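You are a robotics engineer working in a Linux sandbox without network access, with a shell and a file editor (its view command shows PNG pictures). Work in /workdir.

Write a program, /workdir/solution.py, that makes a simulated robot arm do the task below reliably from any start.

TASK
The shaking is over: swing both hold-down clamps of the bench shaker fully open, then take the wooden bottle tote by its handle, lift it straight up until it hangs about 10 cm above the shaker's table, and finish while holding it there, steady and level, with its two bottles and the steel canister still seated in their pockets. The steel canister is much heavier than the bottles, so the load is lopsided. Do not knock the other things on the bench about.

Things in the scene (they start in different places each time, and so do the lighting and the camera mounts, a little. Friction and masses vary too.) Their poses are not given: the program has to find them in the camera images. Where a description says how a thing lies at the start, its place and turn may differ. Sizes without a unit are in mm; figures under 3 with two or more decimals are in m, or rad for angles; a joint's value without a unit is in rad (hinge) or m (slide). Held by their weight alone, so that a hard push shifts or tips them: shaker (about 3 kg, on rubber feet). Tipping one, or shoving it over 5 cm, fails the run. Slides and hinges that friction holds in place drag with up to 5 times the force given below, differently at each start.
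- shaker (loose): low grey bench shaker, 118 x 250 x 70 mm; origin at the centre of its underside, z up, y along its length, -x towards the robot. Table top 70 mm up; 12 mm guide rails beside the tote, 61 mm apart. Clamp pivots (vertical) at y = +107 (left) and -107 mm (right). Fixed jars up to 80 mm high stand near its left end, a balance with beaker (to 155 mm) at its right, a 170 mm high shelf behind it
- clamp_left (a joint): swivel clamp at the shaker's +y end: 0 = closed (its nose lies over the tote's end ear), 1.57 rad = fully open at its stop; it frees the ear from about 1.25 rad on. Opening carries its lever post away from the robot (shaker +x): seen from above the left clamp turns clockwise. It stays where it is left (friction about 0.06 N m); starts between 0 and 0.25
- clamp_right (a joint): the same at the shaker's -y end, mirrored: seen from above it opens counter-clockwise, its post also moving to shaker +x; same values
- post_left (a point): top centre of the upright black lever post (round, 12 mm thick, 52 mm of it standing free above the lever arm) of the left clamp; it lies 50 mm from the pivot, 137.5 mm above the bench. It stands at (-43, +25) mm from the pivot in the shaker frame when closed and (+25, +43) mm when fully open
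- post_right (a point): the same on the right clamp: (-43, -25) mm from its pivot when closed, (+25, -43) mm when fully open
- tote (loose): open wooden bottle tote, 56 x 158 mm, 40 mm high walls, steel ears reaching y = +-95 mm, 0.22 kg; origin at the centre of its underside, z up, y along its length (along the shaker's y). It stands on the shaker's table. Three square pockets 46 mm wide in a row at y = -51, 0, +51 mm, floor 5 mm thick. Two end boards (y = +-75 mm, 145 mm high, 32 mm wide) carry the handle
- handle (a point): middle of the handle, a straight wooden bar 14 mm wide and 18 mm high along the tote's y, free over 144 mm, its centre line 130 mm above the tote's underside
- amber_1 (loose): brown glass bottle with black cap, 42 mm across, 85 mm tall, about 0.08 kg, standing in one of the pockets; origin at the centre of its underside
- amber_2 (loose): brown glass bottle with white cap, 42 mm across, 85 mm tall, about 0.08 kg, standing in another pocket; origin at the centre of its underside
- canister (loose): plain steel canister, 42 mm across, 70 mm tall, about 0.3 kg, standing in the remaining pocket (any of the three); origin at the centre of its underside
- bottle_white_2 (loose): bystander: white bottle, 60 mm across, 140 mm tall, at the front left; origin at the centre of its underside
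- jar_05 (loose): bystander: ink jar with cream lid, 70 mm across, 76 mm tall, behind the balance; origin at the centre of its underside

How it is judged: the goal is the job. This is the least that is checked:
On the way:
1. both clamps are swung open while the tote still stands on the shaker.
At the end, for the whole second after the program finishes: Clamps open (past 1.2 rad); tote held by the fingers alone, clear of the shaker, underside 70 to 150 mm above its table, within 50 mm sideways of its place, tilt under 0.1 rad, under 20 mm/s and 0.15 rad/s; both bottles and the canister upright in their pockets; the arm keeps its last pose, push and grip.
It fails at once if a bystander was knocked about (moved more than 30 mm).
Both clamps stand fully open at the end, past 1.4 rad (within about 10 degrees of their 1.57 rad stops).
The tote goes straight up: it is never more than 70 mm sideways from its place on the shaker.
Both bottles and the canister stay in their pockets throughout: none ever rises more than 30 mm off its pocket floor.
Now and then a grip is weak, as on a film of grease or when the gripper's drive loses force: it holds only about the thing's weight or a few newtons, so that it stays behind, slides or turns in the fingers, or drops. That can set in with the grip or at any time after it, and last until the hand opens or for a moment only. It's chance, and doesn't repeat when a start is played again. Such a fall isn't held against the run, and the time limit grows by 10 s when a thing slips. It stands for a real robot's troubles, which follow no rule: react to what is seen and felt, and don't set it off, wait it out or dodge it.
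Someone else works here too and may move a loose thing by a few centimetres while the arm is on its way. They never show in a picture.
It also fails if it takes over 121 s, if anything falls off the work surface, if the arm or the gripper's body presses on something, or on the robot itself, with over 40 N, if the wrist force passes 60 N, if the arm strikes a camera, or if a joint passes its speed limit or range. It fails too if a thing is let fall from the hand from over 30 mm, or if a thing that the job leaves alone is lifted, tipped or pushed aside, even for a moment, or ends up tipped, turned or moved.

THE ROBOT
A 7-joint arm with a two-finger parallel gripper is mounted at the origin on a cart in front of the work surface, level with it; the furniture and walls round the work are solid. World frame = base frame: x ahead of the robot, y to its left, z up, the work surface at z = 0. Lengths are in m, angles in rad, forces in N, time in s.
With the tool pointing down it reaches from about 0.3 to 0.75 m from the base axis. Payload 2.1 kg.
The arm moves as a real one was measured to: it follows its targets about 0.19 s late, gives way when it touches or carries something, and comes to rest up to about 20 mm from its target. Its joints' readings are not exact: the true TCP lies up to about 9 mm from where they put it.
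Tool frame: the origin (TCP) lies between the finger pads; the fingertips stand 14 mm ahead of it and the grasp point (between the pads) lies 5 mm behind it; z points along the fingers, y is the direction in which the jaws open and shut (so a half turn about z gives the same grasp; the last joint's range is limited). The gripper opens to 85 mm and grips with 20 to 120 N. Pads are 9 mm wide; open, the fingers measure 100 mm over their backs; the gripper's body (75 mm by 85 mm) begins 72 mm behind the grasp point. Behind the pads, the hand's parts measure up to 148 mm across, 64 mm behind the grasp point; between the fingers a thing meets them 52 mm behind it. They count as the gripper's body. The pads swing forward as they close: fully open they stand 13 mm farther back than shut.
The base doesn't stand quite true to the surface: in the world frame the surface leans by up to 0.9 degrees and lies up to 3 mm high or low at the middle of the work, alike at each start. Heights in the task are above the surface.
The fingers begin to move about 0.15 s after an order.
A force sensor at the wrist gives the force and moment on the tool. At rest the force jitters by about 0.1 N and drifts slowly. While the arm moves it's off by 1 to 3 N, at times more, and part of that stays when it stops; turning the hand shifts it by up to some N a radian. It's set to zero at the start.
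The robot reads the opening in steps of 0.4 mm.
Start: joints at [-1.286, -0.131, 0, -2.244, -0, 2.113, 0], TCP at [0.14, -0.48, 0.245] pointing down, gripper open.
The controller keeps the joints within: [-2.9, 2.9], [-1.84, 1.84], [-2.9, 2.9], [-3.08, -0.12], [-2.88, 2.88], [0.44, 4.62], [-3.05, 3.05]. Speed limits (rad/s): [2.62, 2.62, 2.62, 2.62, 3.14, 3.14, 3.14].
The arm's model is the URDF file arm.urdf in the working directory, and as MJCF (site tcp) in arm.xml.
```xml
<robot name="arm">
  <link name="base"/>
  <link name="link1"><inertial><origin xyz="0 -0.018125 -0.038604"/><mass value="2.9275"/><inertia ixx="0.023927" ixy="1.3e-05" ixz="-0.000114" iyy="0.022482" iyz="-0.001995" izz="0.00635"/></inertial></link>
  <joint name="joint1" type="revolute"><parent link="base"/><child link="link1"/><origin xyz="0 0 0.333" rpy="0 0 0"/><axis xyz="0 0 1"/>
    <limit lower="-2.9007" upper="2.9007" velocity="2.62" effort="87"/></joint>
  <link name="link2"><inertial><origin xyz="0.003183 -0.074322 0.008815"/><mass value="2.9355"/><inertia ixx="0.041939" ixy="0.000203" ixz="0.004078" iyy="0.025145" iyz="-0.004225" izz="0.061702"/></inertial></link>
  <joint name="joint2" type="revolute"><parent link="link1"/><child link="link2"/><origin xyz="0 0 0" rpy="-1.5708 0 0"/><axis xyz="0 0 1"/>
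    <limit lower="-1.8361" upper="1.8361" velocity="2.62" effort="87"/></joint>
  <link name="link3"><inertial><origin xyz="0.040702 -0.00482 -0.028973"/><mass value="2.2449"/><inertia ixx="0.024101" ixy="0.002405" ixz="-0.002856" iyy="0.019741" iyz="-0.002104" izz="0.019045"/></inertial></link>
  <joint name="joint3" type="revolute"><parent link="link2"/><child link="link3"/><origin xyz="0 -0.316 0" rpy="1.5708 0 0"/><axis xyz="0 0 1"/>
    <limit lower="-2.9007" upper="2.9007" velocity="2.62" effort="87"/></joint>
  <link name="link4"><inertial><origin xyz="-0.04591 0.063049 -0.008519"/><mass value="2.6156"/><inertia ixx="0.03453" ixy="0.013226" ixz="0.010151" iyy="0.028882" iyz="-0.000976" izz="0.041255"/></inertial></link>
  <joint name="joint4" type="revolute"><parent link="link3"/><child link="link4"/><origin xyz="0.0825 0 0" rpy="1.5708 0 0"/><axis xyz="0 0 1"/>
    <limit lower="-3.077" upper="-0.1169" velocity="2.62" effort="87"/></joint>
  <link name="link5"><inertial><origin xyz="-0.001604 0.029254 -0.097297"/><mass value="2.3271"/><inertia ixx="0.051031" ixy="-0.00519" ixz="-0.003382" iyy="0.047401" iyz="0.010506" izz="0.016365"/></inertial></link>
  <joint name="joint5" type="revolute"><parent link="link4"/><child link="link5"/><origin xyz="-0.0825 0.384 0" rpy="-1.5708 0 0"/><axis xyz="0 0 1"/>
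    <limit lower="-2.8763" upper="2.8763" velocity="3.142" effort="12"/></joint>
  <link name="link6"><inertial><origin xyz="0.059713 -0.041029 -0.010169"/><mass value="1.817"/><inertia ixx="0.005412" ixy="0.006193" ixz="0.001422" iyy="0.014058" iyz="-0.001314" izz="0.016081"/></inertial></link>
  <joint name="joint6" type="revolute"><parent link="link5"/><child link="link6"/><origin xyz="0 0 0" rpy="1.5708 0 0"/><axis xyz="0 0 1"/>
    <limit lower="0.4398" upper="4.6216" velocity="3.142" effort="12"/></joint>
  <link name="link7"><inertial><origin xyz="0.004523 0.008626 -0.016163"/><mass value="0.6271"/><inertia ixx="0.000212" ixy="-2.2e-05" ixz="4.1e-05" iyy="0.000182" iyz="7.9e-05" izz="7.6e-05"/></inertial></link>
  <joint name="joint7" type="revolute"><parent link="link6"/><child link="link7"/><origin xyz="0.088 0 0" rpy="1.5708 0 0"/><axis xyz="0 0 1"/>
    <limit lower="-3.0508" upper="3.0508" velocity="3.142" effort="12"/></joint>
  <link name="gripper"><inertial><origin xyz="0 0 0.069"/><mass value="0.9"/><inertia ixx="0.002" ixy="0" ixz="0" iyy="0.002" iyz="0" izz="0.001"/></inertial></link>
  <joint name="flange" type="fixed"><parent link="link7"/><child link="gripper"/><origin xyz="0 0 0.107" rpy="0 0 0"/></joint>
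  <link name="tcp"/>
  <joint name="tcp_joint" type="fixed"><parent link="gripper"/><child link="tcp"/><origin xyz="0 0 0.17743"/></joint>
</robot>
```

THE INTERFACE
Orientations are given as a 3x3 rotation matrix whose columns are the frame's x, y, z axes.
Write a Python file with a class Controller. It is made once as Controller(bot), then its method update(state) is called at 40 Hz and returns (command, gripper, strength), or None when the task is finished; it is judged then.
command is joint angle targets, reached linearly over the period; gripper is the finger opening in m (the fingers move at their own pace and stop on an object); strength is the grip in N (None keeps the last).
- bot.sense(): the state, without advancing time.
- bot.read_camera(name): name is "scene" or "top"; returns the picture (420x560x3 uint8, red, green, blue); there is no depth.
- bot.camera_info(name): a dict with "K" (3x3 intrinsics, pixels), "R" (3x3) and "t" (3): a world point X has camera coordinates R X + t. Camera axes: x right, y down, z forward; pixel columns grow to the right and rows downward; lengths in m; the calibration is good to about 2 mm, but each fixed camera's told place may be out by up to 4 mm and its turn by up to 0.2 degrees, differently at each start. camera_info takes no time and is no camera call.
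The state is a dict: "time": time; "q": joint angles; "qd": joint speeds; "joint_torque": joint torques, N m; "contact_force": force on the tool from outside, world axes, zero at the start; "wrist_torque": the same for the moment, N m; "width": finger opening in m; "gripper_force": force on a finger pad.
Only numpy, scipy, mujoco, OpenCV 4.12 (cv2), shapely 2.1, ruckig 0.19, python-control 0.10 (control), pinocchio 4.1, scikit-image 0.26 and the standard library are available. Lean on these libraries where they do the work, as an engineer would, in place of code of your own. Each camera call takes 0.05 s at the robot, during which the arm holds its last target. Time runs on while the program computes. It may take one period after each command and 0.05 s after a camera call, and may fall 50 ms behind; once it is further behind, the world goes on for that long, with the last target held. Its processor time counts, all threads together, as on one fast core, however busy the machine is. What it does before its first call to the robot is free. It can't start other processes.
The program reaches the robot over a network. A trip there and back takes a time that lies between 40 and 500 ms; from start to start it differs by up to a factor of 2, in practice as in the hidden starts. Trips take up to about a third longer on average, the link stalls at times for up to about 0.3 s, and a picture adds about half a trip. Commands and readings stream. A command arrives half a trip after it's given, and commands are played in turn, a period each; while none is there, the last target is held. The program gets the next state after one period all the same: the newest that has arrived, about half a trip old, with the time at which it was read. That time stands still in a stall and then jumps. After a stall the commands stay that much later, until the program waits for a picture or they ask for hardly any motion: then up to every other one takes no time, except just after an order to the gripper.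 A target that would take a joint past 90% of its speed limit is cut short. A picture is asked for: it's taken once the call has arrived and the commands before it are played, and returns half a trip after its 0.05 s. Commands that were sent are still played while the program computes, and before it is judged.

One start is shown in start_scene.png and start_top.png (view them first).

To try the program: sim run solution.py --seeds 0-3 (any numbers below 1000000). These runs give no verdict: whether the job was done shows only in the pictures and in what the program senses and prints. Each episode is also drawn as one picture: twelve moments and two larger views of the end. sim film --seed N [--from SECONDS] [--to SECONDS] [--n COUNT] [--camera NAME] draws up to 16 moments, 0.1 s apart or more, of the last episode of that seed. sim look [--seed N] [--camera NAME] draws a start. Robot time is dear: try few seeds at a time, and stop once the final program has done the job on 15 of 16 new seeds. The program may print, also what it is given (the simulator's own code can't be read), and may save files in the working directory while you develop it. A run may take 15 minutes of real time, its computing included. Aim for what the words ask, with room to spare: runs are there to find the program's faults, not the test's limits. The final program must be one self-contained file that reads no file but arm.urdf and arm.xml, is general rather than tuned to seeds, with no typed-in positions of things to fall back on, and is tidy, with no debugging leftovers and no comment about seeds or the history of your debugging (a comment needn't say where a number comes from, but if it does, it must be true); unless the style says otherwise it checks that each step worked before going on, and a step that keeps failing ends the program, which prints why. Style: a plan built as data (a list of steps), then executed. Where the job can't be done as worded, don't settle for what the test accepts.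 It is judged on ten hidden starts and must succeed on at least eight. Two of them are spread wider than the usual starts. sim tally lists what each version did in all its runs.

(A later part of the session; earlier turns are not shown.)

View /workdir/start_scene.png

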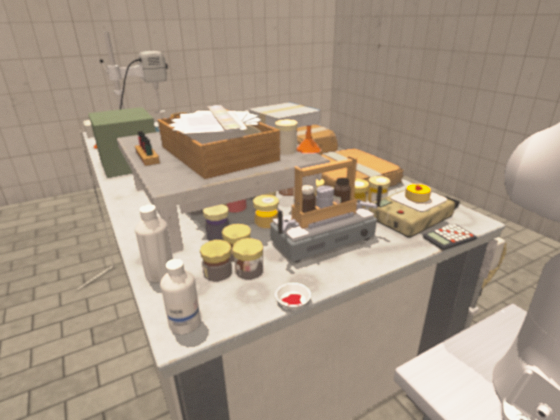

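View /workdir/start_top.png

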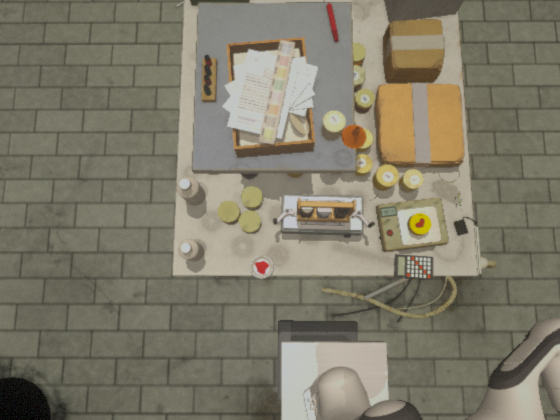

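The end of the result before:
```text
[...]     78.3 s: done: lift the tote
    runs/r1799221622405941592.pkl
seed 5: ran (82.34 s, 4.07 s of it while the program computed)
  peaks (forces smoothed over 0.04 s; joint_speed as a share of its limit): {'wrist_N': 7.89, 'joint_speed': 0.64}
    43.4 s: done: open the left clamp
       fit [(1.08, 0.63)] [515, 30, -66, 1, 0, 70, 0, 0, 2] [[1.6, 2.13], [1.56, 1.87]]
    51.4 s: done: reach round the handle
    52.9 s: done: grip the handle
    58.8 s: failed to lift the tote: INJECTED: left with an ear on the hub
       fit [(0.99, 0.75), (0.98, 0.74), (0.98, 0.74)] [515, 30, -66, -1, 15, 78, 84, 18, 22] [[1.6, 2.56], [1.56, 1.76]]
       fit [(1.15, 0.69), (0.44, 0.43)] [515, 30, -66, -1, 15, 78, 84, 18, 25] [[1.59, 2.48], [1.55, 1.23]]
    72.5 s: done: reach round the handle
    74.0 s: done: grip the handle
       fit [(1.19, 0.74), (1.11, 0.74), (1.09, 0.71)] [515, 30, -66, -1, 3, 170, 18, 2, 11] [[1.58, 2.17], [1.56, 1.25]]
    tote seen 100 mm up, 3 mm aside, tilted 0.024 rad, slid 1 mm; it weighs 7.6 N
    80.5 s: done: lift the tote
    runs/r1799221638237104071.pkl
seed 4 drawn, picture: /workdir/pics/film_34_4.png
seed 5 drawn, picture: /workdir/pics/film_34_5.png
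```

```bash
cd /workdir; cat solution.py | sed -n '1,330p'
```

```bash
cd /workdir; cat solution.py | sed -n '331,900p'; awk 'length>120{print FILENAME":"FNR}' solution.py
```

```text
"""Open the shaker's two clamps, then lift the bottle tote by its handle and hold it.

The shaker, the tote and the clamp levers are found by fitting their outlines to both cameras'
pictures. The job itself is the list PLAN at the end of the file; each step is tried, checked,
and tried again if it did not work.
"""
import itertools
from collections import Counter, deque
from dataclasses import dataclass
from functools import partial
from typing import Callable, NamedTuple

import cv2
import mujoco
import numpy as np
from scipy.ndimage import map_coordinates
from scipy.spatial.transform import Rotation

MM = 1e-3
UP = np.array([0.0, 0.0, 1.0])

# ---------------------------------------------------------------- geometry of the things
LEFT, RIGHT = 1, -1
TABLE_Z = 70 * MM
PIVOT_Y = 107 * MM
LEVER = 50 * MM
POST_TOP = 137.5 * MM
POST_FREE = 52 * MM
POST_RADIUS = 6 * MM
CLAMP_STOP = 1.57
HANDLE = np.array([0, 0, 130]) * MM
POCKETS_Y = np.array([-51, 0, 51]) * MM

NOTHING, WOOD, TABLE, CASE, METAL, LOAD = range(6)


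def box(label, x, y, z):
    low, high = np.array([sorted(x), sorted(y), sorted(z)]).T * MM
    return label, low, high


TOTE_BOXES = [
    box(WOOD, (-7, 7), (-72, 72), (121, 139)),
    *[box(WOOD, (23 * s, 28 * s), (-79, 79), (0, 40)) for s in (1, -1)],
    *[box(WOOD, (-23, 23), (74 * s, 79 * s), (0, 40)) for s in (LEFT, RIGHT)],
    *[box(WOOD, (-16, 16), (72 * s, 78 * s), (40, 145)) for s in (LEFT, RIGHT)],
    box(LOAD, (-22.5, 22.5), (-71.5, 71.5), (1, 70)),
]
SHAKER_BOXES = [
    box(CASE, (-59, 59), (-125, 125), (4, 64)),
    box(TABLE, (-54, 50), (-118, 118), (69.9, 70)),  # its bright face as the cameras show it
    *[box(METAL, (30.5 * s, 36 * s), (-65, 65), (70, 82)) for s in (1, -1)],
    *[box(METAL, (-12, 12), (80 * s, 116 * s), (70, 86)) for s in (LEFT, RIGHT)],
]


def lever_direction(side, angle):
    """Unit vector from a clamp's pivot to its post, in the shaker frame."""
    bearing = np.arctan2(25, -43) - angle
    return np.array([np.cos(bearing), side * np.sin(bearing), 0.0])


def post_foot(side, angle):
    """Point of the bench under a lever post, in the shaker frame."""
    return np.array([0, side * PIVOT_Y, 0]) + LEVER * lever_direction(side, angle)


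@dataclass
class Pose:
    p: np.ndarray
    R: np.ndarray

    @staticmethod
    def of(vector):
        return Pose(np.array(vector[:3]), Rotation.from_euler("xyz", vector[3:]).as_matrix())

    def __call__(self, points):
        return points @ self.R.T + self.p

    def __matmul__(self, other):
        return Pose(self(other.p), self.R @ other.R)

    def local(self, points):
        return (points - self.p) @ self.R

    def inverse(self):
        return Pose(-self.p @ self.R, self.R.T)

    def twist_to(self, other):
        return np.r_[other.p - self.p, Rotation.from_matrix(other.R @ self.R.T).as_rotvec()]

    def moved(self, twist):
        return Pose(self.p + twist[:3], Rotation.from_rotvec(twist[3:]).as_matrix() @ self.R)

    def raised(self, height):
        return Pose(self.p + height * UP, self.R)

    def at_height(self, z):
        return self.raised(z - self.p[2])

    def tilt(self):
        return float(np.arccos(min(1.0, abs(self.R[2, 2]))))


# ---------------------------------------------------------------- vision
class View:
    """One picture, its calibration, and the part of it that the arm covers."""

    def __init__(self, image, info, arm_balls):
        self.K, self.R, self.t = (np.asarray(info[k], float) for k in "KRt")
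        self.centre = -self.R.T @ self.t
        self.rgb = image.astype(np.float32) + 12
        grey = self.rgb.mean(axis=2)
        self.light = np.log(grey)
        warmth = np.log(self.rgb[..., 0] / self.rgb[..., 2])
        self.warmth = warmth - np.median(warmth[grey > 65])
        self.covered = np.zeros(image.shape[:2], np.uint8)
        for centre, radius in arm_balls:
            depth = (self.R @ centre + self.t)[2]
            if depth > 2 * radius:
                pixel = tuple(int(v) for v in self.project(centre))
                cv2.circle(self.covered, pixel, int(self.K[0, 0] * radius / depth) + 2, 1, -1)

    def project(self, points):
        h = (points @ self.R.T + self.t) @ self.K.T
        return h[..., :2] / h[..., 2:]

    def rays(self, pixels):
        return np.c_[pixels, np.ones(len(pixels))] @ np.linalg.inv(self.K).T @ self.R

    def colours(self, pixels):
        return np.stack([sample(self.rgb[..., k], pixels, outside=1) for k in range(3)], axis=-1)

    def sees(self, pixels):
        return sample(self.covered, pixels, order=0, outside=1) == 0


def sample(image, pixels, order=1, outside=0):
    return map_coordinates(image, [pixels[..., 1], pixels[..., 0]], order=order, cval=outside)


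def edge_samples(boxes, wanted, spacing=5 * MM):
    """Points along the edges of the boxes with the wanted label, and the edges' directions there."""
    points, directions = [], []
    for label, low, high in boxes:
        for axis in range(3) if label == wanted else ():
            along = np.arange(low[axis] + spacing, high[axis] - spacing / 2, spacing)
            others = [a for a in range(3) if a != axis]
            for corner in itertools.product(*[np.unique(np.round([low[a], high[a]], 3)) for a in others]):
                edge = np.zeros((len(along), 3))
                edge[:, axis], edge[:, others] = along, corner
                points.append(edge)
                directions.append(np.tile(np.eye(3)[axis], (len(along), 1)))
    return np.vstack(points), np.vstack(directions)


BODIES = [(SHAKER_BOXES, *edge_samples(SHAKER_BOXES, TABLE)), (TOTE_BOXES, *edge_samples(TOTE_BOXES, WOOD))]


def cast(view, pixels, poses):
    """Label and depth of the first box of the model behind each pixel."""
    labels, depths = np.full(len(pixels), NOTHING), np.full(len(pixels), np.inf)
    rays = view.rays(pixels)
    for (boxes, _, _), pose in zip(BODIES, poses):
        origin, inverse = pose.local(view.centre), 1 / (rays @ pose.R + 1e-12)
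        for label, low, high in boxes:
            a, b = (low - origin) * inverse, (high - origin) * inverse
            enter, leave = np.minimum(a, b).max(axis=1), np.maximum(a, b).min(axis=1)
            hit = (enter < leave) & (enter < depths)
            labels[hit], depths[hit] = label, enter[hit]
    return labels, depths


def search_tote(views):
    """Coarse (x, y, yaw) of the standing tote anywhere in reach: wood with grey around it."""
    cell, pad = 4 * MM, 32
    xs, ys = np.arange(0.18, 0.88, cell), np.arange(-0.45, 0.45, cell)
    grid = np.stack(np.meshgrid(xs, ys, indexing="ij"), axis=-1)
    row = np.arange(-66, 67, 12)
    template = {
        202: [(0, y, 1.0) for y in row],
        150: [(x, y, 1.0) for x in (-8, 8) for y in (-75, 75)],
        98: [(-28, y, 1.0) for y in row],
        70: [(-48, y, -1.0) for y in row] + [(x, y, -1.0) for x in (-40, -25, 25, 40) for y in (-110, 110)],
    }
    layers = {}
    for z in template:
        layers[z] = np.zeros(grid.shape[:2], np.float32)
        for view in views:
            pixels = view.project(np.dstack([grid, np.full(grid.shape[:2], z * MM)]))
            wood = np.interp(sample(view.warmth, pixels), [0.15, 0.4, 0.9, 1.2], [-1, 1, 1, -1])
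            layers[z] += wood * view.sees(pixels)
    best = (-np.inf,)
    nx, ny = len(xs) - 2 * pad, len(ys) - 2 * pad
    for yaw in np.arange(-0.7, 0.71, 0.04):
        c, s = np.cos(yaw) * MM / cell, np.sin(yaw) * MM / cell
        score = np.zeros((nx, ny), np.float32)
        for z, points in template.items():
            for x, y, weight in points:
                i, j = pad + round(c * x - s * y), pad + round(s * x + c * y)
                score += weight * layers[z][i:i + nx, j:j + ny]
        i, j = np.unravel_index(score.argmax(), score.shape)
        best = max(best, (score[i, j], xs[pad + i], ys[pad + j], yaw))
    return best[1:]


SHAKER, TOTE, SHIFTS = slice(0, 6), slice(6, 12), slice(12, 16)
PLANAR = [0, 1, 5]


def poses_of(params):
    shaker = Pose.of(params[SHAKER])
    return shaker, shaker @ Pose.of(params[TOTE])


def shift_of(params, camera):
    return params[SHIFTS].reshape(2, 2)[camera]


def table_edge_strength(inner, outer):
    """The shaker's table is brighter than its case."""
    return (inner - outer).mean(axis=-1)


def tote_edge_strength(inner, outer):
    """A step in colour with wood on its inner side; a step in brightness alone counts for less."""
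    inside, outside = (np.log(c[..., :1] / c[..., 1:]) * [1.5, 1] for c in (inner, outer))
    wood = np.median(inside[:, inside.shape[1] // 2:].reshape(-1, 2), axis=0)
    off_inside, off_outside = (np.linalg.norm(hue - wood, axis=-1) for hue in (inside, outside))
    return np.linalg.norm(inner - outer, axis=-1) * np.interp(off_outside - off_inside, [-0.05, 0, 0.12], [0, 0.3, 1]) / 1.7


def match_edges(view, shift, poses, reach):
    """For each body: its visible outline points, their normals, where the picture has them, and how surely."""
    steps = np.arange(-reach, reach + 0.1, 0.25)
    matches = []
    for body, ((_, points, directions), pose) in enumerate(zip(BODIES, poses)):
        world = pose(points)
        pixels = view.project(world)
        tangent = view.project(pose(points + MM * directions)) - pixels
        normal = tangent[:, ::-1] * [1, -1] / np.linalg.norm(tangent, axis=1, keepdims=True)
        a, b = (cast(view, pixels + s * normal, poses)[0] for s in (0.6, -0.6))
        clear = cast(view, pixels, poses)[1] > (world @ view.R.T + view.t)[:, 2] - 3 * MM
        if body == 0:
            sign, strength, sure = (a == TABLE) * (b == CASE) * 1.0 - (b == TABLE) * (a == CASE), table_edge_strength, 0.35
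        else:
            sign, strength, sure = (a == WOOD) * 1.0 - (b == WOOD), tote_edge_strength, 0.15
        pixels = pixels + shift
        use = (sign != 0) & clear & view.sees(pixels)
        normal = normal[use] * sign[use, None]
        if not use.any():
            matches.append((points[use], normal, pixels[use], np.zeros(0)))
            continue
        line = pixels[use, None] + steps[:, None] * normal[:, None]
        inner, outer = view.colours(line + normal[:, None]), view.colours(line - normal[:, None])
        rise = strength(inner, outer)
        peak = (rise * np.exp(-0.5 * (steps / reach) ** 2)).argmax(axis=1)
        height = rise[np.arange(len(peak)), peak]
        crest = np.clip(rise - 0.6 * height[:, None], 0, None) * (abs(steps - steps[peak, None]) <= 1.5)
        offset = (crest * steps).sum(axis=1) / (crest.sum(axis=1) + 1e-9)
        weight = np.interp(height / (inner + outer).mean(axis=(1, 2)) * 2, [0.03, sure], [0, 1])
        matches.append((points[use], normal, pixels[use] + offset[:, None] * normal, weight))
    return matches


def fit_model(views, start, prior, sigma, reaches=(5, 4, 3, 2.5, 2, 2)):
    """Robust Gauss-Newton fit of the model's outline. Also gives the share of it that was found."""
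    params = start.copy()
    for reach in reaches:
        poses = poses_of(params)
        matches = [match_edges(v, shift_of(params, c), poses, reach) for c, v in enumerate(views)]
        weight = np.concatenate([m[3] for per_view in matches for m in per_view])
        on_tote = np.concatenate([np.full(len(m[3]), b == 1) for per_view in matches for b, m in enumerate(per_view)])

        def errors(x):
            poses = poses_of(x)
            return np.concatenate([
                ((view.project(pose(points)) + shift_of(x, c) - found) * normal).sum(axis=1)
                for c, view in enumerate(views)
                for pose, (points, normal, found, _) in zip(poses, matches[c])])

        error = errors(params)
        jacobian = np.stack([(errors(params + 1e-6 * e) - error) / 1e-6 for e in np.eye(len(params))], axis=1)
        step = np.zeros_like(params)
        for _ in range(4):
            w = 0.5 * weight / (1 + ((error + jacobian @ step) / (0.3 * reach)) ** 2) ** 2
            step = -np.linalg.solve(jacobian.T * w @ jacobian + np.diag(sigma ** -2.0),
                                    jacobian.T @ (w * error) + (params - prior) / sigma ** 2)
        params += step
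    found = (weight > 0.3) & (abs(errors(params)) < 1.0)
    return params, [found[part].sum() / max(part.sum(), 20) for part in (~on_tote, on_tote)]


def clamp_angle(views, params, side):
    """Angle at which a dark upright bar best explains the pictures, and its contrast there."""
    poses = poses_of(params)
    angles = np.arange(-0.2, CLAMP_STOP + 0.25, 0.02)
    feet = np.array([post_foot(side, a) for a in angles])
    heights = np.linspace(POST_TOP - POST_FREE + 6 * MM, POST_TOP - 4 * MM, 6)
    axis = poses[0](feet[:, None] + heights[:, None] * UP)
    total = np.zeros(len(angles))
    for camera, view in enumerate(views):
        pixels = view.project(axis)
        along = pixels[:, -1] - pixels[:, 0]
        along /= np.linalg.norm(along, axis=1, keepdims=True)
        depth = (axis @ view.R.T + view.t)[..., 2]
        hidden = cast(view, pixels.reshape(-1, 2), poses)[1].reshape(depth.shape) < depth - 10 * MM
        pixels = pixels + shift_of(params, camera)
        gap = view.K[0, 0] * POST_RADIUS / depth.mean() + 1.5
        across = gap * along[:, None, ::-1] * [1, -1]
        inside = sample(view.light, pixels)
        flanks = np.minimum(sample(view.light, pixels + across), sample(view.light, pixels - across))
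        seen = view.sees(pixels) & ~hidden
        beyond = sample(view.light, pixels[:, -1] + (gap + 1) * along) - inside[:, -1]
        total += ((flanks - inside) * seen).mean(axis=1) + 0.3 * beyond * seen[:, -1]
    peak = total.argmax()
    crest = np.clip(total - 0.8 * total[peak], 0, None) * (abs(angles - angles[peak]) < 0.25)
    return float(crest @ angles / (crest.sum() + 1e-9)), float(total[peak])


def canister_pocket(views, params):
    """y of the pocket whose load is the least brown: steel, not amber glass."""
    tote = poses_of(params)[1]
    score = np.zeros(len(POCKETS_Y))
    for camera, view in enumerate(views):
        towards = tote.local(view.centre)
        bearings = np.arctan2(towards[1], towards[0]) + np.array([-0.1, 0.2, 0.5])
        for k, y in enumerate(POCKETS_Y):
            wall = np.array([[19 * MM * np.cos(b), y + 19 * MM * np.sin(b), z * MM]
                             for b in bearings for z in (58, 63, 68)])
```

```text
            pixels = view.project(tote(wall)) + shift_of(params, camera)
            score[k] += np.median(sample(view.light, pixels) - 2 * sample(view.warmth, pixels))
    return POCKETS_Y[score.argmax()]


class Fit(NamedTuple):
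    score: float
    on_tote: float
    params: np.ndarray


class Scene:
    """What the cameras have shown: the poses of the shaker and the tote."""

    GOOD_FIT = 0.45
    SEATED = np.array([0, 0, TABLE_Z, 0, 0, 0])
    # Spreads (m, rad, pixels) of what a fit may change.
    SHAKER_UNKNOWN = [0.05, 0.05, 0.003, 0.008, 0.008, 0.2]
    SHAKER_SLID = [0.02, 0.02, 1e-5, 1e-5, 1e-5, 0.1]
    SHAKER_STILL = [1e-5] * 6
    TOTE_CLAMPED = [0.0015, 0.002, 0.0003, 0.001, 0.001, 0.015]
    TOTE_ASKEW = [0.02, 0.02, 0.006, 0.06, 0.2, 0.15]
    TOTE_HANGING = [0.002, 0.015, 0.015, 0.15, 0.02, 0.02]
    CAMERAS_UNKNOWN = [1.3] * 4
    CAMERAS_KNOWN = [0.1] * 4

    def __init__(self):
        self.params = None
        self.views = []

    @property
    def shaker(self):
        return poses_of(self.params)[0]

    @property
    def tote(self):
        return poses_of(self.params)[1]

    @property
    def tote_on_shaker(self):
        return Pose.of(self.params[TOTE])

    @property
    def tote_is_seated(self):
        return bool(np.all(abs(self.params[TOTE] - self.SEATED) < [5 * MM, 6 * MM, 4 * MM, 0.03, 0.03, 0.04]))

    def fit(self, start, *spreads, handicap=0.0):
        """A fit from one guess. An unlikely guess gets a handicap, and so must fit clearly better."""
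        params, (on_table, on_tote) = fit_model(self.views, start, start, np.concatenate(spreads))
        return Fit(on_tote + 0.5 * on_table - handicap, on_tote, params)

    def accept(self, fits):
        best = max(fits, key=lambda fit: fit.score)
        if best.on_tote < self.GOOD_FIT:
            raise StepFailed(f"only {best.on_tote:.0%} of the tote's outline was found")
        self.params = best.params

    def find(self):
        """First sight: nothing is known, and each camera's small pointing error is fitted too."""
        start = np.zeros(16)
        start[PLANAR], start[TOTE] = search_tote(self.views), self.SEATED
        self.accept([self.fit(start, self.SHAKER_UNKNOWN, self.TOTE_CLAMPED, self.CAMERAS_UNKNOWN)])

    def follow(self, tote_was_dropped):
        """The tote stands on the shaker. The shaker may have been moved; a dropped tote may stand askew."""
        stayed = self.params.copy()
        if tote_was_dropped or self.tote_is_seated:
            stayed[TOTE] = self.SEATED
        moved = self.params.copy()
        moved[PLANAR], moved[TOTE] = search_tote(self.views), self.SEATED
        fits = [self.fit(stayed, self.SHAKER_STILL, self.TOTE_CLAMPED, self.CAMERAS_KNOWN)]
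        ends = np.array([post_foot(side, CLAMP_STOP) for side in (LEFT, RIGHT)])
        for start in (stayed, moved):
            fit = self.fit(start, self.SHAKER_SLID, self.TOTE_CLAMPED, self.CAMERAS_KNOWN, handicap=0.1)
            # The arm's shadow alone can shift a fit by a few millimetres.
            if np.linalg.norm(poses_of(fit.params)[0](ends) - self.shaker(ends), axis=1).max() > 6 * MM:
                fits.append(fit)
        if tote_was_dropped:
            shifts = np.array([(0, 0), (10, 0), (-10, 0), (0, 12), (0, -12)]) * MM
            for roll, (x, y) in itertools.product((0, 0.12, -0.12, 0.24, -0.24), shifts):
                askew = stayed.copy()
                askew[TOTE] += [x, y, 7 * MM, 0, roll, 0]
                fits.append(self.fit(askew, self.SHAKER_STILL, self.TOTE_ASKEW, self.CAMERAS_KNOWN, handicap=0.1))
        self.accept(fits)

    def follow_hanging(self, expected, grip_y):
        """The tote hangs in the fingers, where it can only have slid down or turned."""
        fits = []
        pivot = HANDLE + [0, grip_y, 0]
        for slide, turn in itertools.product((0, 0.015), (0, 0.12, -0.12)):
            turned = Rotation.from_euler("x", turn).as_matrix()
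            guess = expected @ Pose(pivot - turned @ pivot - slide * UP, turned)
            start = self.params.copy()
            start[TOTE] = np.r_[self.shaker.local(guess.p),
                                Rotation.from_matrix(self.shaker.R.T @ guess.R).as_euler("xyz")]
            fits.append(self.fit(start, self.SHAKER_STILL, self.TOTE_HANGING, self.CAMERAS_KNOWN,
                                 handicap=0.08 if slide or turn else 0.0))
        self.accept(fits)

    def clamp(self, side):
        angle, contrast = clamp_angle(self.views, self.params, side)
        if contrast < 0.3:
            raise StepFailed("the clamp's post cannot be made out")
        return angle


# ---------------------------------------------------------------- arm
PERIOD = 1 / 40
LIGHT_GRIP = 40.0
PAD_WIDTH = 9 * MM


class StepFailed(Exception):
    pass


class Kinematics:
    LOW = np.array([-2.9, -1.84, -2.9, -3.08, -2.88, 0.44, -3.05]) + 0.08
    HIGH = np.array([2.9, 1.84, 2.9, -0.12, 2.88, 4.62, 3.05]) - 0.08
    MOVING = [0, 1, 3, 4, 5, 6]
    # True TCP less the one the joints' readings give: the mean measured from touches over the shaker.
    CALIBRATION = np.array([-4.5, 5.5, 0]) * MM

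    def __init__(self):
        self.model = mujoco.MjModel.from_xml_path("arm.xml")
        self.data = mujoco.MjData(self.model)

    def forward(self, q):
        self.data.qpos[:] = q
        mujoco.mj_kinematics(self.model, self.data)
        site = self.data.site("tcp")
        return Pose(site.xpos + self.CALIBRATION, site.xmat.reshape(3, 3).copy())

    def jacobian(self, q):
        self.forward(q)
        mujoco.mj_comPos(self.model, self.data)
        jacobian = np.zeros((6, 7))
        mujoco.mj_jacSite(self.model, self.data, jacobian[:3], jacobian[3:], self.data.site("tcp").id)
        return jacobian

    def inverse(self, goal, q):
        """Joint angles for a pose near that of q; joint 3 is left where it is."""
        q = q.copy()
        for _ in range(3):
            jacobian = self.jacobian(q)[:, self.MOVING]
            error = self.forward(q).twist_to(goal)
            q[self.MOVING] += np.linalg.solve(jacobian.T @ jacobian + 1e-4 * np.eye(6), jacobian.T @ error)
        return np.clip(q, self.LOW, self.HIGH)

    def balls(self, q, width):
        """Balls (centre, radius) that cover the arm and the hand."""
        tool = self.forward(q)
        joints = [self.data.body(f"link{n}").xpos.copy() for n in (2, 3, 4, 5, 7)]
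        bulge = joints[3] + 0.06 * self.data.body("link5").xmat.reshape(3, 3)[:, 1]
        flange, palm = tool(np.array([[0, 0, -0.2], [0, 0, -0.09]]))
        rods = [(a, b, 0.07) for a, b in zip(joints, joints[1:])]
        rods += [(joints[2], bulge, 0.065), (joints[4], flange, 0.06), (flange, palm, 0.045)]
        for s in (1, -1):
            knuckle, root, tip = tool(np.array([[0, s * 0.055, -0.07], [0, s * (width / 2 + 0.01), -0.035],
                                                [0, s * (width / 2 + 0.004), 0.01]]))
            rods += [(knuckle, root, 0.024), (root, tip, 0.01)]
        return [(centre, r) for a, b, r in rods for centre in np.linspace(a, b, 8)]


class Arm:
    """Moves the soft, late arm along reference poses. Its motions are generators, a period per yield.

    Joint friction and known loads are fed forward through a model of the arm's stiffness, and
    a slow integrator trims what is left.
    """

    # Fitted to recordings of the arm's motion and joint torques.
    JOINT_STIFFNESS = np.diag([51, 40, 53, 28, 43, 29, 14.0])
    TOOL_STIFFNESS = np.diag([360, 360, 360, 11.5, 11.5, 11.5])
    FRICTION = np.array([0.8, 1.1, 0.75, 0.7, 0.85, 0.74, 0.37])
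    UNBALANCED_WEIGHT = 4.5
    TRIM_LIMIT = np.array([0.025] * 3 + [0.08] * 3)

    def __init__(self, state):
        self.kinematics = Kinematics()
        self.state = state
        self.q = np.array(state["q"], float)
        self.reference = self.kinematics.forward(self.q)
        self.history = deque([self.reference] * 80, maxlen=80)
        self.forces = deque([np.array(state["contact_force"])], maxlen=10)
        self.force_zero = np.zeros(3)
        self.friction_sign = np.zeros(7)
        self.trim = np.zeros(6)
        self.trimming = True
        self.load = np.zeros(3)
        self.lag = 0.8
        self.opening, self.strength = state["width"], LIGHT_GRIP

    @property
    def pose(self):
        return self.kinematics.forward(self.state["q"])

    @property
    def force(self):
        return np.mean(self.forces, axis=0) - self.force_zero

    def zero_force(self):
        self.force_zero = np.mean(self.forces, axis=0)

    def observe(self, state):
        fresh = state["time"] > self.state["time"]
        self.state = state
        if not fresh:
            return
        self.forces.append(np.array(state["contact_force"]))
        steps = self.lag / PERIOD
        due = [self.history[-min(int(share * steps), len(self.history))] for share in (0.8, 0.9, 1, 1.15, 1.3)]
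        if self.trimming and np.linalg.norm(due[0].p - due[-1].p) < 0.03 * self.lag:
            pose = self.pose
            error = pose.twist_to(min(due, key=lambda ref: np.linalg.norm(ref.p - pose.p)))
            gain = 0.7 * PERIOD / self.lag
            self.trim = np.clip(self.trim + gain * error, -self.TRIM_LIMIT, self.TRIM_LIMIT)

    def resume(self, state, pause):
        """After pictures: all commands have been played, and a picture's duration tells the link's lag."""
        self.lag += 0.5 * (np.clip(pause + 0.1, 0.35, 1.1) - self.lag)
        self.history.extend([self.reference] * len(self.history))
        self.state = state

    def command(self):
        self.history.append(self.reference)
        q = self.kinematics.inverse(self.reference, self.q)
        self.friction_sign = np.clip(self.friction_sign + np.clip((q - self.q) / 0.002, -0.3, 0.3), -1, 1)
        self.q = q
        jacobian = self.kinematics.jacobian(q)
        stiffness = self.JOINT_STIFFNESS + jacobian.T @ self.TOOL_STIFFNESS @ jacobian
        torque = self.FRICTION * self.friction_sign + jacobian[:3].T @ (self.load + self.UNBALANCED_WEIGHT * UP)
        compliance = np.linalg.solve(stiffness, jacobian.T)
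        target = q + np.linalg.solve(stiffness, torque) + compliance @ np.linalg.solve(jacobian @ compliance, self.trim)
        return target, self.opening, self.strength

    def watch_contact(self, limit=8.0):
        if np.linalg.norm(self.force) > limit:
            raise StepFailed(f"the hand met something, force {np.round(self.force, 1)} N")

    def move(self, goal, speed, watch=None, load=None):
        """Straight to the goal at the given mean speed, while the carried load ramps to `load`."""
        start, start_load = self.reference, self.load
        load = start_load if load is None else load
        twist = start.twist_to(goal)
        duration = max(np.linalg.norm(twist[:3]) / speed, np.linalg.norm(twist[3:]) / 0.8, 0.5)
        for u in np.linspace(0, 1, int(duration / PERIOD) + 1)[1:]:
            u = u * u * (3 - 2 * u)
            self.reference, self.load = start.moved(u * twist), start_load + u * (load - start_load)
            yield
            if watch:
                watch()

    def wait(self, seconds, watch=None):
        for _ in range(round(seconds / PERIOD)):
            yield
            if watch:
                watch()

    def settle(self, tolerance, watch=None, patience=3.0):
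        """Wait until the arm has come to its reference."""
        yield from self.wait(self.lag, watch)
        for _ in range(int(patience / PERIOD)):
            twist = self.pose.twist_to(self.reference)
            if np.linalg.norm(twist[:3]) < tolerance and np.linalg.norm(twist[3:]) < 10 * tolerance:
                return
            yield from self.wait(PERIOD, watch)
        miss = np.linalg.norm(self.pose.p - self.reference.p)
        if miss > tolerance + 5 * MM:
            raise StepFailed(f"the arm stays {miss / MM:.0f} mm from its goal")


# ---------------------------------------------------------------- the job
TRAVEL_Z = 0.275
CLAMP_OPEN = 1.45
PUSH_OPENING = 7 * MM
PUSH_Z = 123 * MM
STANDOFF = POST_RADIUS + PAD_WIDTH / 2
MOST_DRAG = 7.0
PUSH_LIMIT = 13.0
CROSS_PUSH_LIMIT = 10.5  # across the shaker, the way it tips most easily
GRASP_OPENING = 50 * MM
WIDE_OPENING = 75 * MM
CAGE_OPENING = 32 * MM
GRASP_DEPTH = 8 * MM
GRIP = 100.0
LIFT = 0.10
TOTE_MASS, BOTTLE_MASS, CANISTER_MASS = 0.22, 0.08, 0.3
FULL_MASS = TOTE_MASS + 2 * BOTTLE_MASS + CANISTER_MASS
WEIGHT = 9.81 * FULL_MASS


def tool_axes(z, y):
    return np.column_stack([np.cross(y, z), y, z])


def pushing_pose(side, angle, behind=0.0):
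    """Tool pose, in the shaker frame, with the sides of both fingers against a clamp's post.

    The jaws lie along the lever, which makes the pushing face wide. The hand leans outwards to
    clear the tote's end board, and less so later on, where the shelf and the beaker are near.
    """
    outwards = lever_direction(side, np.interp(angle, [0, CLAMP_STOP], [0.26, CLAMP_STOP - 0.26]))
    forwards = side * np.cross(outwards, UP)
    lean = np.interp(angle, [0.1, 0.9], [0.35, 0.17])
    z = -np.cos(lean) * UP - np.sin(lean) * outwards
    y = -side * (np.cos(lean) * outwards - np.sin(lean) * UP)
    return Pose(post_foot(side, angle) + PUSH_Z * UP - (STANDOFF + behind) * forwards, tool_axes(z, y))


def gripping_pose(tote, y):
    """Tool pose with the jaws across the handle of a tote, y from its middle."""
    return tote @ Pose(HANDLE + [0, y, -GRASP_DEPTH], tool_axes(-UP, np.array([-1.0, 0, 0])))


class Job:
    """The actions, checks and recoveries that the plan's steps are made of."""

    def __init__(self, bot):
        self.bot = bot
        self.arm = Arm(bot.sense())
        self.scene = Scene()
        self.angles = {}
        self.grip_y = 0.0
        self.round_handle = False
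        self.tote_lost = False
        self.seat = None  # the tool pose in which the held tote stands between the rails
        self.tote_in_hand = None

    def take_pictures(self):
        yield from self.arm.wait(0.3)
        images, times = {}, []
        for name in ("top", "scene"):
            images[name] = self.bot.read_camera(name)
            state = self.bot.sense()
            times.append(state["time"])
        self.arm.resume(state, pause=times[1] - times[0])
        balls = self.arm.kinematics.balls(state["q"], state["width"])
        self.scene.views = [View(image, self.bot.camera_info(name), balls) for name, image in images.items()]

    def look(self, tote_was_dropped=False):
        yield from self.take_pictures()
        self.scene.follow(tote_was_dropped)

    def rise(self):
        if self.arm.reference.p[2] < TRAVEL_Z - MM:
            yield from self.arm.move(self.arm.reference.at_height(TRAVEL_Z), 0.12)

    def retreat(self):
        yield from self.rise()
        yield from self.arm.wait(self.arm.lag)

    def travel(self, goal):
        """To the goal by way of a height at which the fingers clear the tote."""
        arm = self.arm
        if np.linalg.norm((goal.p - arm.reference.p)[:2]) > 10 * MM:
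            yield from self.rise()
            yield from arm.move(goal.at_height(TRAVEL_Z), 0.18, arm.watch_contact)
        if np.linalg.norm(arm.reference.twist_to(goal)) > MM:
            yield from arm.move(goal, 0.09, arm.watch_contact)

    def descend_on(self, target, height, tolerance):
        """Come down on target() from above, once a look from there shows that it has not moved."""
        arm = self.arm
        for _ in range(4):
            aimed = target()
            yield from self.travel(aimed.raised(height))
            yield from self.look()
            shift = np.linalg.norm(target().p - aimed.p)
            if shift < 8 * MM:
                break
            print(f"the target has moved by {shift / MM:.0f} mm")
        else:
            raise StepFailed("the target keeps moving")
        yield from arm.wait(0.3)
        arm.zero_force()
        gently = partial(arm.watch_contact, 5.0)
        yield from arm.move(target(), 0.035, gently)
        yield from arm.settle(tolerance, gently)
        arm.zero_force()

    def survey(self):
        yield from self.take_pictures()
        self.scene.find()
        self.angles = {side: self.scene.clamp(side) for side in (LEFT, RIGHT)}
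        canister_y = canister_pocket(self.scene.views, self.scene.params)
        self.grip_y = canister_y * (CANISTER_MASS - BOTTLE_MASS) / FULL_MASS

    def open_clamp(self, side):
        arm, scene = self.arm, self.scene
        arm.opening = PUSH_OPENING
        start = float(np.clip(self.angles[side], 0, CLAMP_STOP))
        yield from self.descend_on(lambda: scene.shaker @ pushing_pose(side, start, behind=15 * MM), 55 * MM, 3 * MM)
        arm.trimming = False
        yield from arm.move(scene.shaker @ pushing_pose(side, start), 0.02)
        yield from self.swing(side, start)
        clear = Pose(arm.pose(np.array([-12 * MM, 0, 0])), arm.reference.R)
        yield from arm.move(clear, 0.05, load=np.zeros(3))
        arm.trimming = True

    def swing(self, side, angle):
        """Push the post round its arc until the force rises above the hinge's drag: that is the stop."""
        arm, shaker = self.arm, self.scene.shaker
        pivot = np.array([0, side * PIVOT_Y, 0])
        closed, square = lever_direction(side, 0), lever_direction(side, np.pi / 2)
        drag, pushed_for = 0.0, 0.0
        while angle < CLAMP_STOP + 0.55:
            if np.linalg.norm(arm.force) > PUSH_LIMIT or abs(arm.force @ shaker.R[:, 0]) > CROSS_PUSH_LIMIT:
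                return
            post = shaker.local(arm.pose(np.array([STANDOFF, 0, 0]))) - pivot
            reached = np.arctan2(post @ square, post @ closed)
            push = -arm.force @ shaker.R @ lever_direction(side, reached + np.pi / 2)
            if reached < CLAMP_STOP - 0.3:
                drag += (max(push, 0) - drag) * PERIOD / 0.5
                pushed_for += PERIOD * (push > 0.6)
            elif push > (drag + 1.8 if pushed_for > 1.0 else MOST_DRAG + 0.8):
                return
            angle += PERIOD * np.interp(angle, [CLAMP_STOP - 0.3, CLAMP_STOP - 0.05], [0.36, 0.1])
            on_arc = min(angle, CLAMP_STOP + 0.1)
            tangent = shaker.R @ lever_direction(side, on_arc + np.pi / 2)
            pose = shaker @ pushing_pose(side, on_arc)
            arm.reference = Pose(pose.p + LEVER * (angle - on_arc) * tangent, pose.R)
            arm.load = 0.9 * drag * tangent
            yield

    def check_clamp(self, side):
        """Look with the hand out of the way, over the tote's other end."""
        aside = Pose(np.array([0, -side * 0.06, 0]), tool_axes(-UP, np.array([0, -1.0, 0])))
        yield from self.travel((self.scene.shaker @ aside).at_height(TRAVEL_Z))
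        yield from self.look()
        self.angles[side] = self.scene.clamp(side)
        print(f"clamp seen at {self.angles[side]:.2f} rad")
        if self.angles[side] < CLAMP_OPEN:
            raise StepFailed("the clamp is not fully open")

    def reach_handle(self):
        """Bring the open fingers round the handle, above the load's centre of mass."""
        arm, scene = self.arm, self.scene
        if self.round_handle:
            return
        if self.tote_lost:
            yield from self.travel((scene.shaker @ pushing_pose(RIGHT, 0, behind=30 * MM)).at_height(TRAVEL_Z))
            yield from self.look(tote_was_dropped=True)
            self.tote_lost = False
        arm.opening = GRASP_OPENING if scene.tote_is_seated else WIDE_OPENING
        yield from self.descend_on(lambda: gripping_pose(scene.tote, self.grip_y), 60 * MM, 2 * MM)
        self.round_handle, self.seat = True, None
        self.tote_in_hand = arm.pose.inverse() @ scene.tote

    def grip_handle(self):
        arm = self.arm
        arm.trimming = False
        arm.opening, arm.strength = 0.0, GRIP
        yield from arm.wait(arm.lag + 0.5)
        if self.seat is None and self.scene.tote_is_seated:
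            # If the hand is off centre, the tote pushes it towards the middle of the rails.
            self.seat = arm.pose.moved(np.r_[np.clip(arm.force[:2], -1.5, 1.5) * 2 * MM, 0, 0, 0, 0])
        elif self.seat is None:
            self.seat = gripping_pose(self.scene.shaker.raised(TABLE_Z), self.grip_y)

    def has_handle(self):
        return 10 * MM < self.arm.state["width"] < 22 * MM

    def watch_grip(self):
        state = self.arm.state
        if not self.has_handle():
            raise StepFailed(f"the handle is not between the pads, which are {state['width'] / MM:.0f} mm apart")
        if state["gripper_force"] < 0.5 * GRIP:
            raise StepFailed(f"the grip is weak, {state['gripper_force']:.0f} N")

    def check_grip(self):
        yield from self.arm.wait(0.1, self.watch_grip)

    def watch_load(self):
        self.watch_grip()
        self.arm.watch_contact(WEIGHT + 8)
        if self.arm.pose.p[2] > self.seat.p[2] + 22 * MM and -self.arm.force[2] < 0.5 * WEIGHT:
            raise StepFailed("the tote's weight is not on the hand")

    def carry(self, goal):
        self.arm.trimming = True
        yield from self.arm.move(goal, 0.04, self.watch_load)
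        yield from self.arm.settle(4 * MM, self.watch_load)
        self.arm.trimming = False

    def lift_tote(self):
        """Take the weight, clear the rails, and go on straight up."""
        here = self.arm.reference
        foot = self.seat if np.linalg.norm(here.p - self.seat.p) < 8 * MM else here
        yield from self.arm.move(foot.raised(18 * MM), 0.018, self.watch_load, load=WEIGHT * UP)
        yield from self.carry(self.seat.raised(LIFT))

    def hangs_well(self):
        """Look at the tote in the hand. Fails if it has slid; else tells whether it is level and in place."""
        yield from self.take_pictures()
        expected = self.arm.pose @ self.tote_in_hand
        self.scene.follow_hanging(expected, self.grip_y)
        tote, on_shaker = self.scene.tote, self.scene.tote_on_shaker
        height, aside = on_shaker.p[2] - TABLE_Z, np.linalg.norm(on_shaker.p[:2])
        slid = (expected(HANDLE + [0, self.grip_y, 0]) - tote(HANDLE + [0, self.grip_y, 0]))[2]
        print(f"tote seen {height / MM:.0f} mm up, {aside / MM:.0f} mm aside, tilted {tote.tilt():.3f} rad, "
              f"slid {slid / MM:.0f} mm; it weighs {-self.arm.force[2]:.1f} N")
        if slid > 10 * MM:
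            raise StepFailed("the handle has slid down the pads")
        yield from self.arm.wait(0.3, self.watch_load)
        return abs(height - LIFT) < 15 * MM and aside < 25 * MM and tote.tilt() < 0.05

    def check_hanging(self):
        """A tote that hangs askew is righted once; if it does not follow the hand, it turns in the fingers."""
        if (yield from self.hangs_well()):
            return
        self.tote_in_hand = self.arm.pose.inverse() @ self.scene.tote
        self.seat = self.scene.shaker.raised(TABLE_Z) @ self.tote_in_hand.inverse()
        yield from self.carry(self.seat.raised(LIFT))
        if not (yield from self.hangs_well()):
            raise StepFailed("the tote does not hang level")

    def set_down(self):
        """Lower the tote, circling a little over the last part so that it finds its way between the rails."""
        arm = self.arm
        if arm.load[2] < 0.2 * WEIGHT:
            return
        height = np.clip(arm.reference.p[2] - self.seat.p[2], 0, 20 * MM)
        arm.trimming = True
        yield from arm.move(self.seat.raised(height), 0.07)
        arm.trimming = False
        load = arm.load
        for t in np.arange(0, 3.0, PERIOD):
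            radius = np.interp(t, [0, 0.4, 2.4, 3.0], [0, 1, 1, 0]) * 3.5 * MM
            turn = 2 * np.pi * t / 0.9
            z = np.interp(t, [0, 2.4], [height, -MM])
            arm.reference = Pose(self.seat.p + [radius * np.cos(turn), radius * np.sin(turn), z], self.seat.R)
            arm.load = load * np.interp(t, [2.2, 3.0], [1, 0])
            yield

    def let_go(self):
        """Set the tote down and open the fingers round its handle, so that it cannot topple.

        If the handle has left the fingers, rise instead: the tote must be found again.
        """
        arm = self.arm
        for _ in self.set_down() if self.round_handle else ():
            if not self.has_handle():
                break
            yield
        self.round_handle = self.round_handle and self.has_handle()
        arm.trimming = False
        arm.opening, arm.strength = CAGE_OPENING if self.round_handle else WIDE_OPENING, LIGHT_GRIP
        yield from arm.move(arm.reference, 0.1, load=np.zeros(3))
        if self.round_handle:
            yield from arm.wait(0.5)
        else:
            self.tote_lost = True
            yield from self.retreat()
            arm.trimming = True


@dataclass
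class Step:
    name: str
    action: Callable
    check: Callable = None
    arguments: tuple = ()
    recovery: Callable = None
    steps_back: int = 0  # how many earlier steps must be done again after a failure
    tries: int = 3


PLAN = [
    Step("find the shaker and the tote", Job.survey),
solution.py:230
solution.py:245
```

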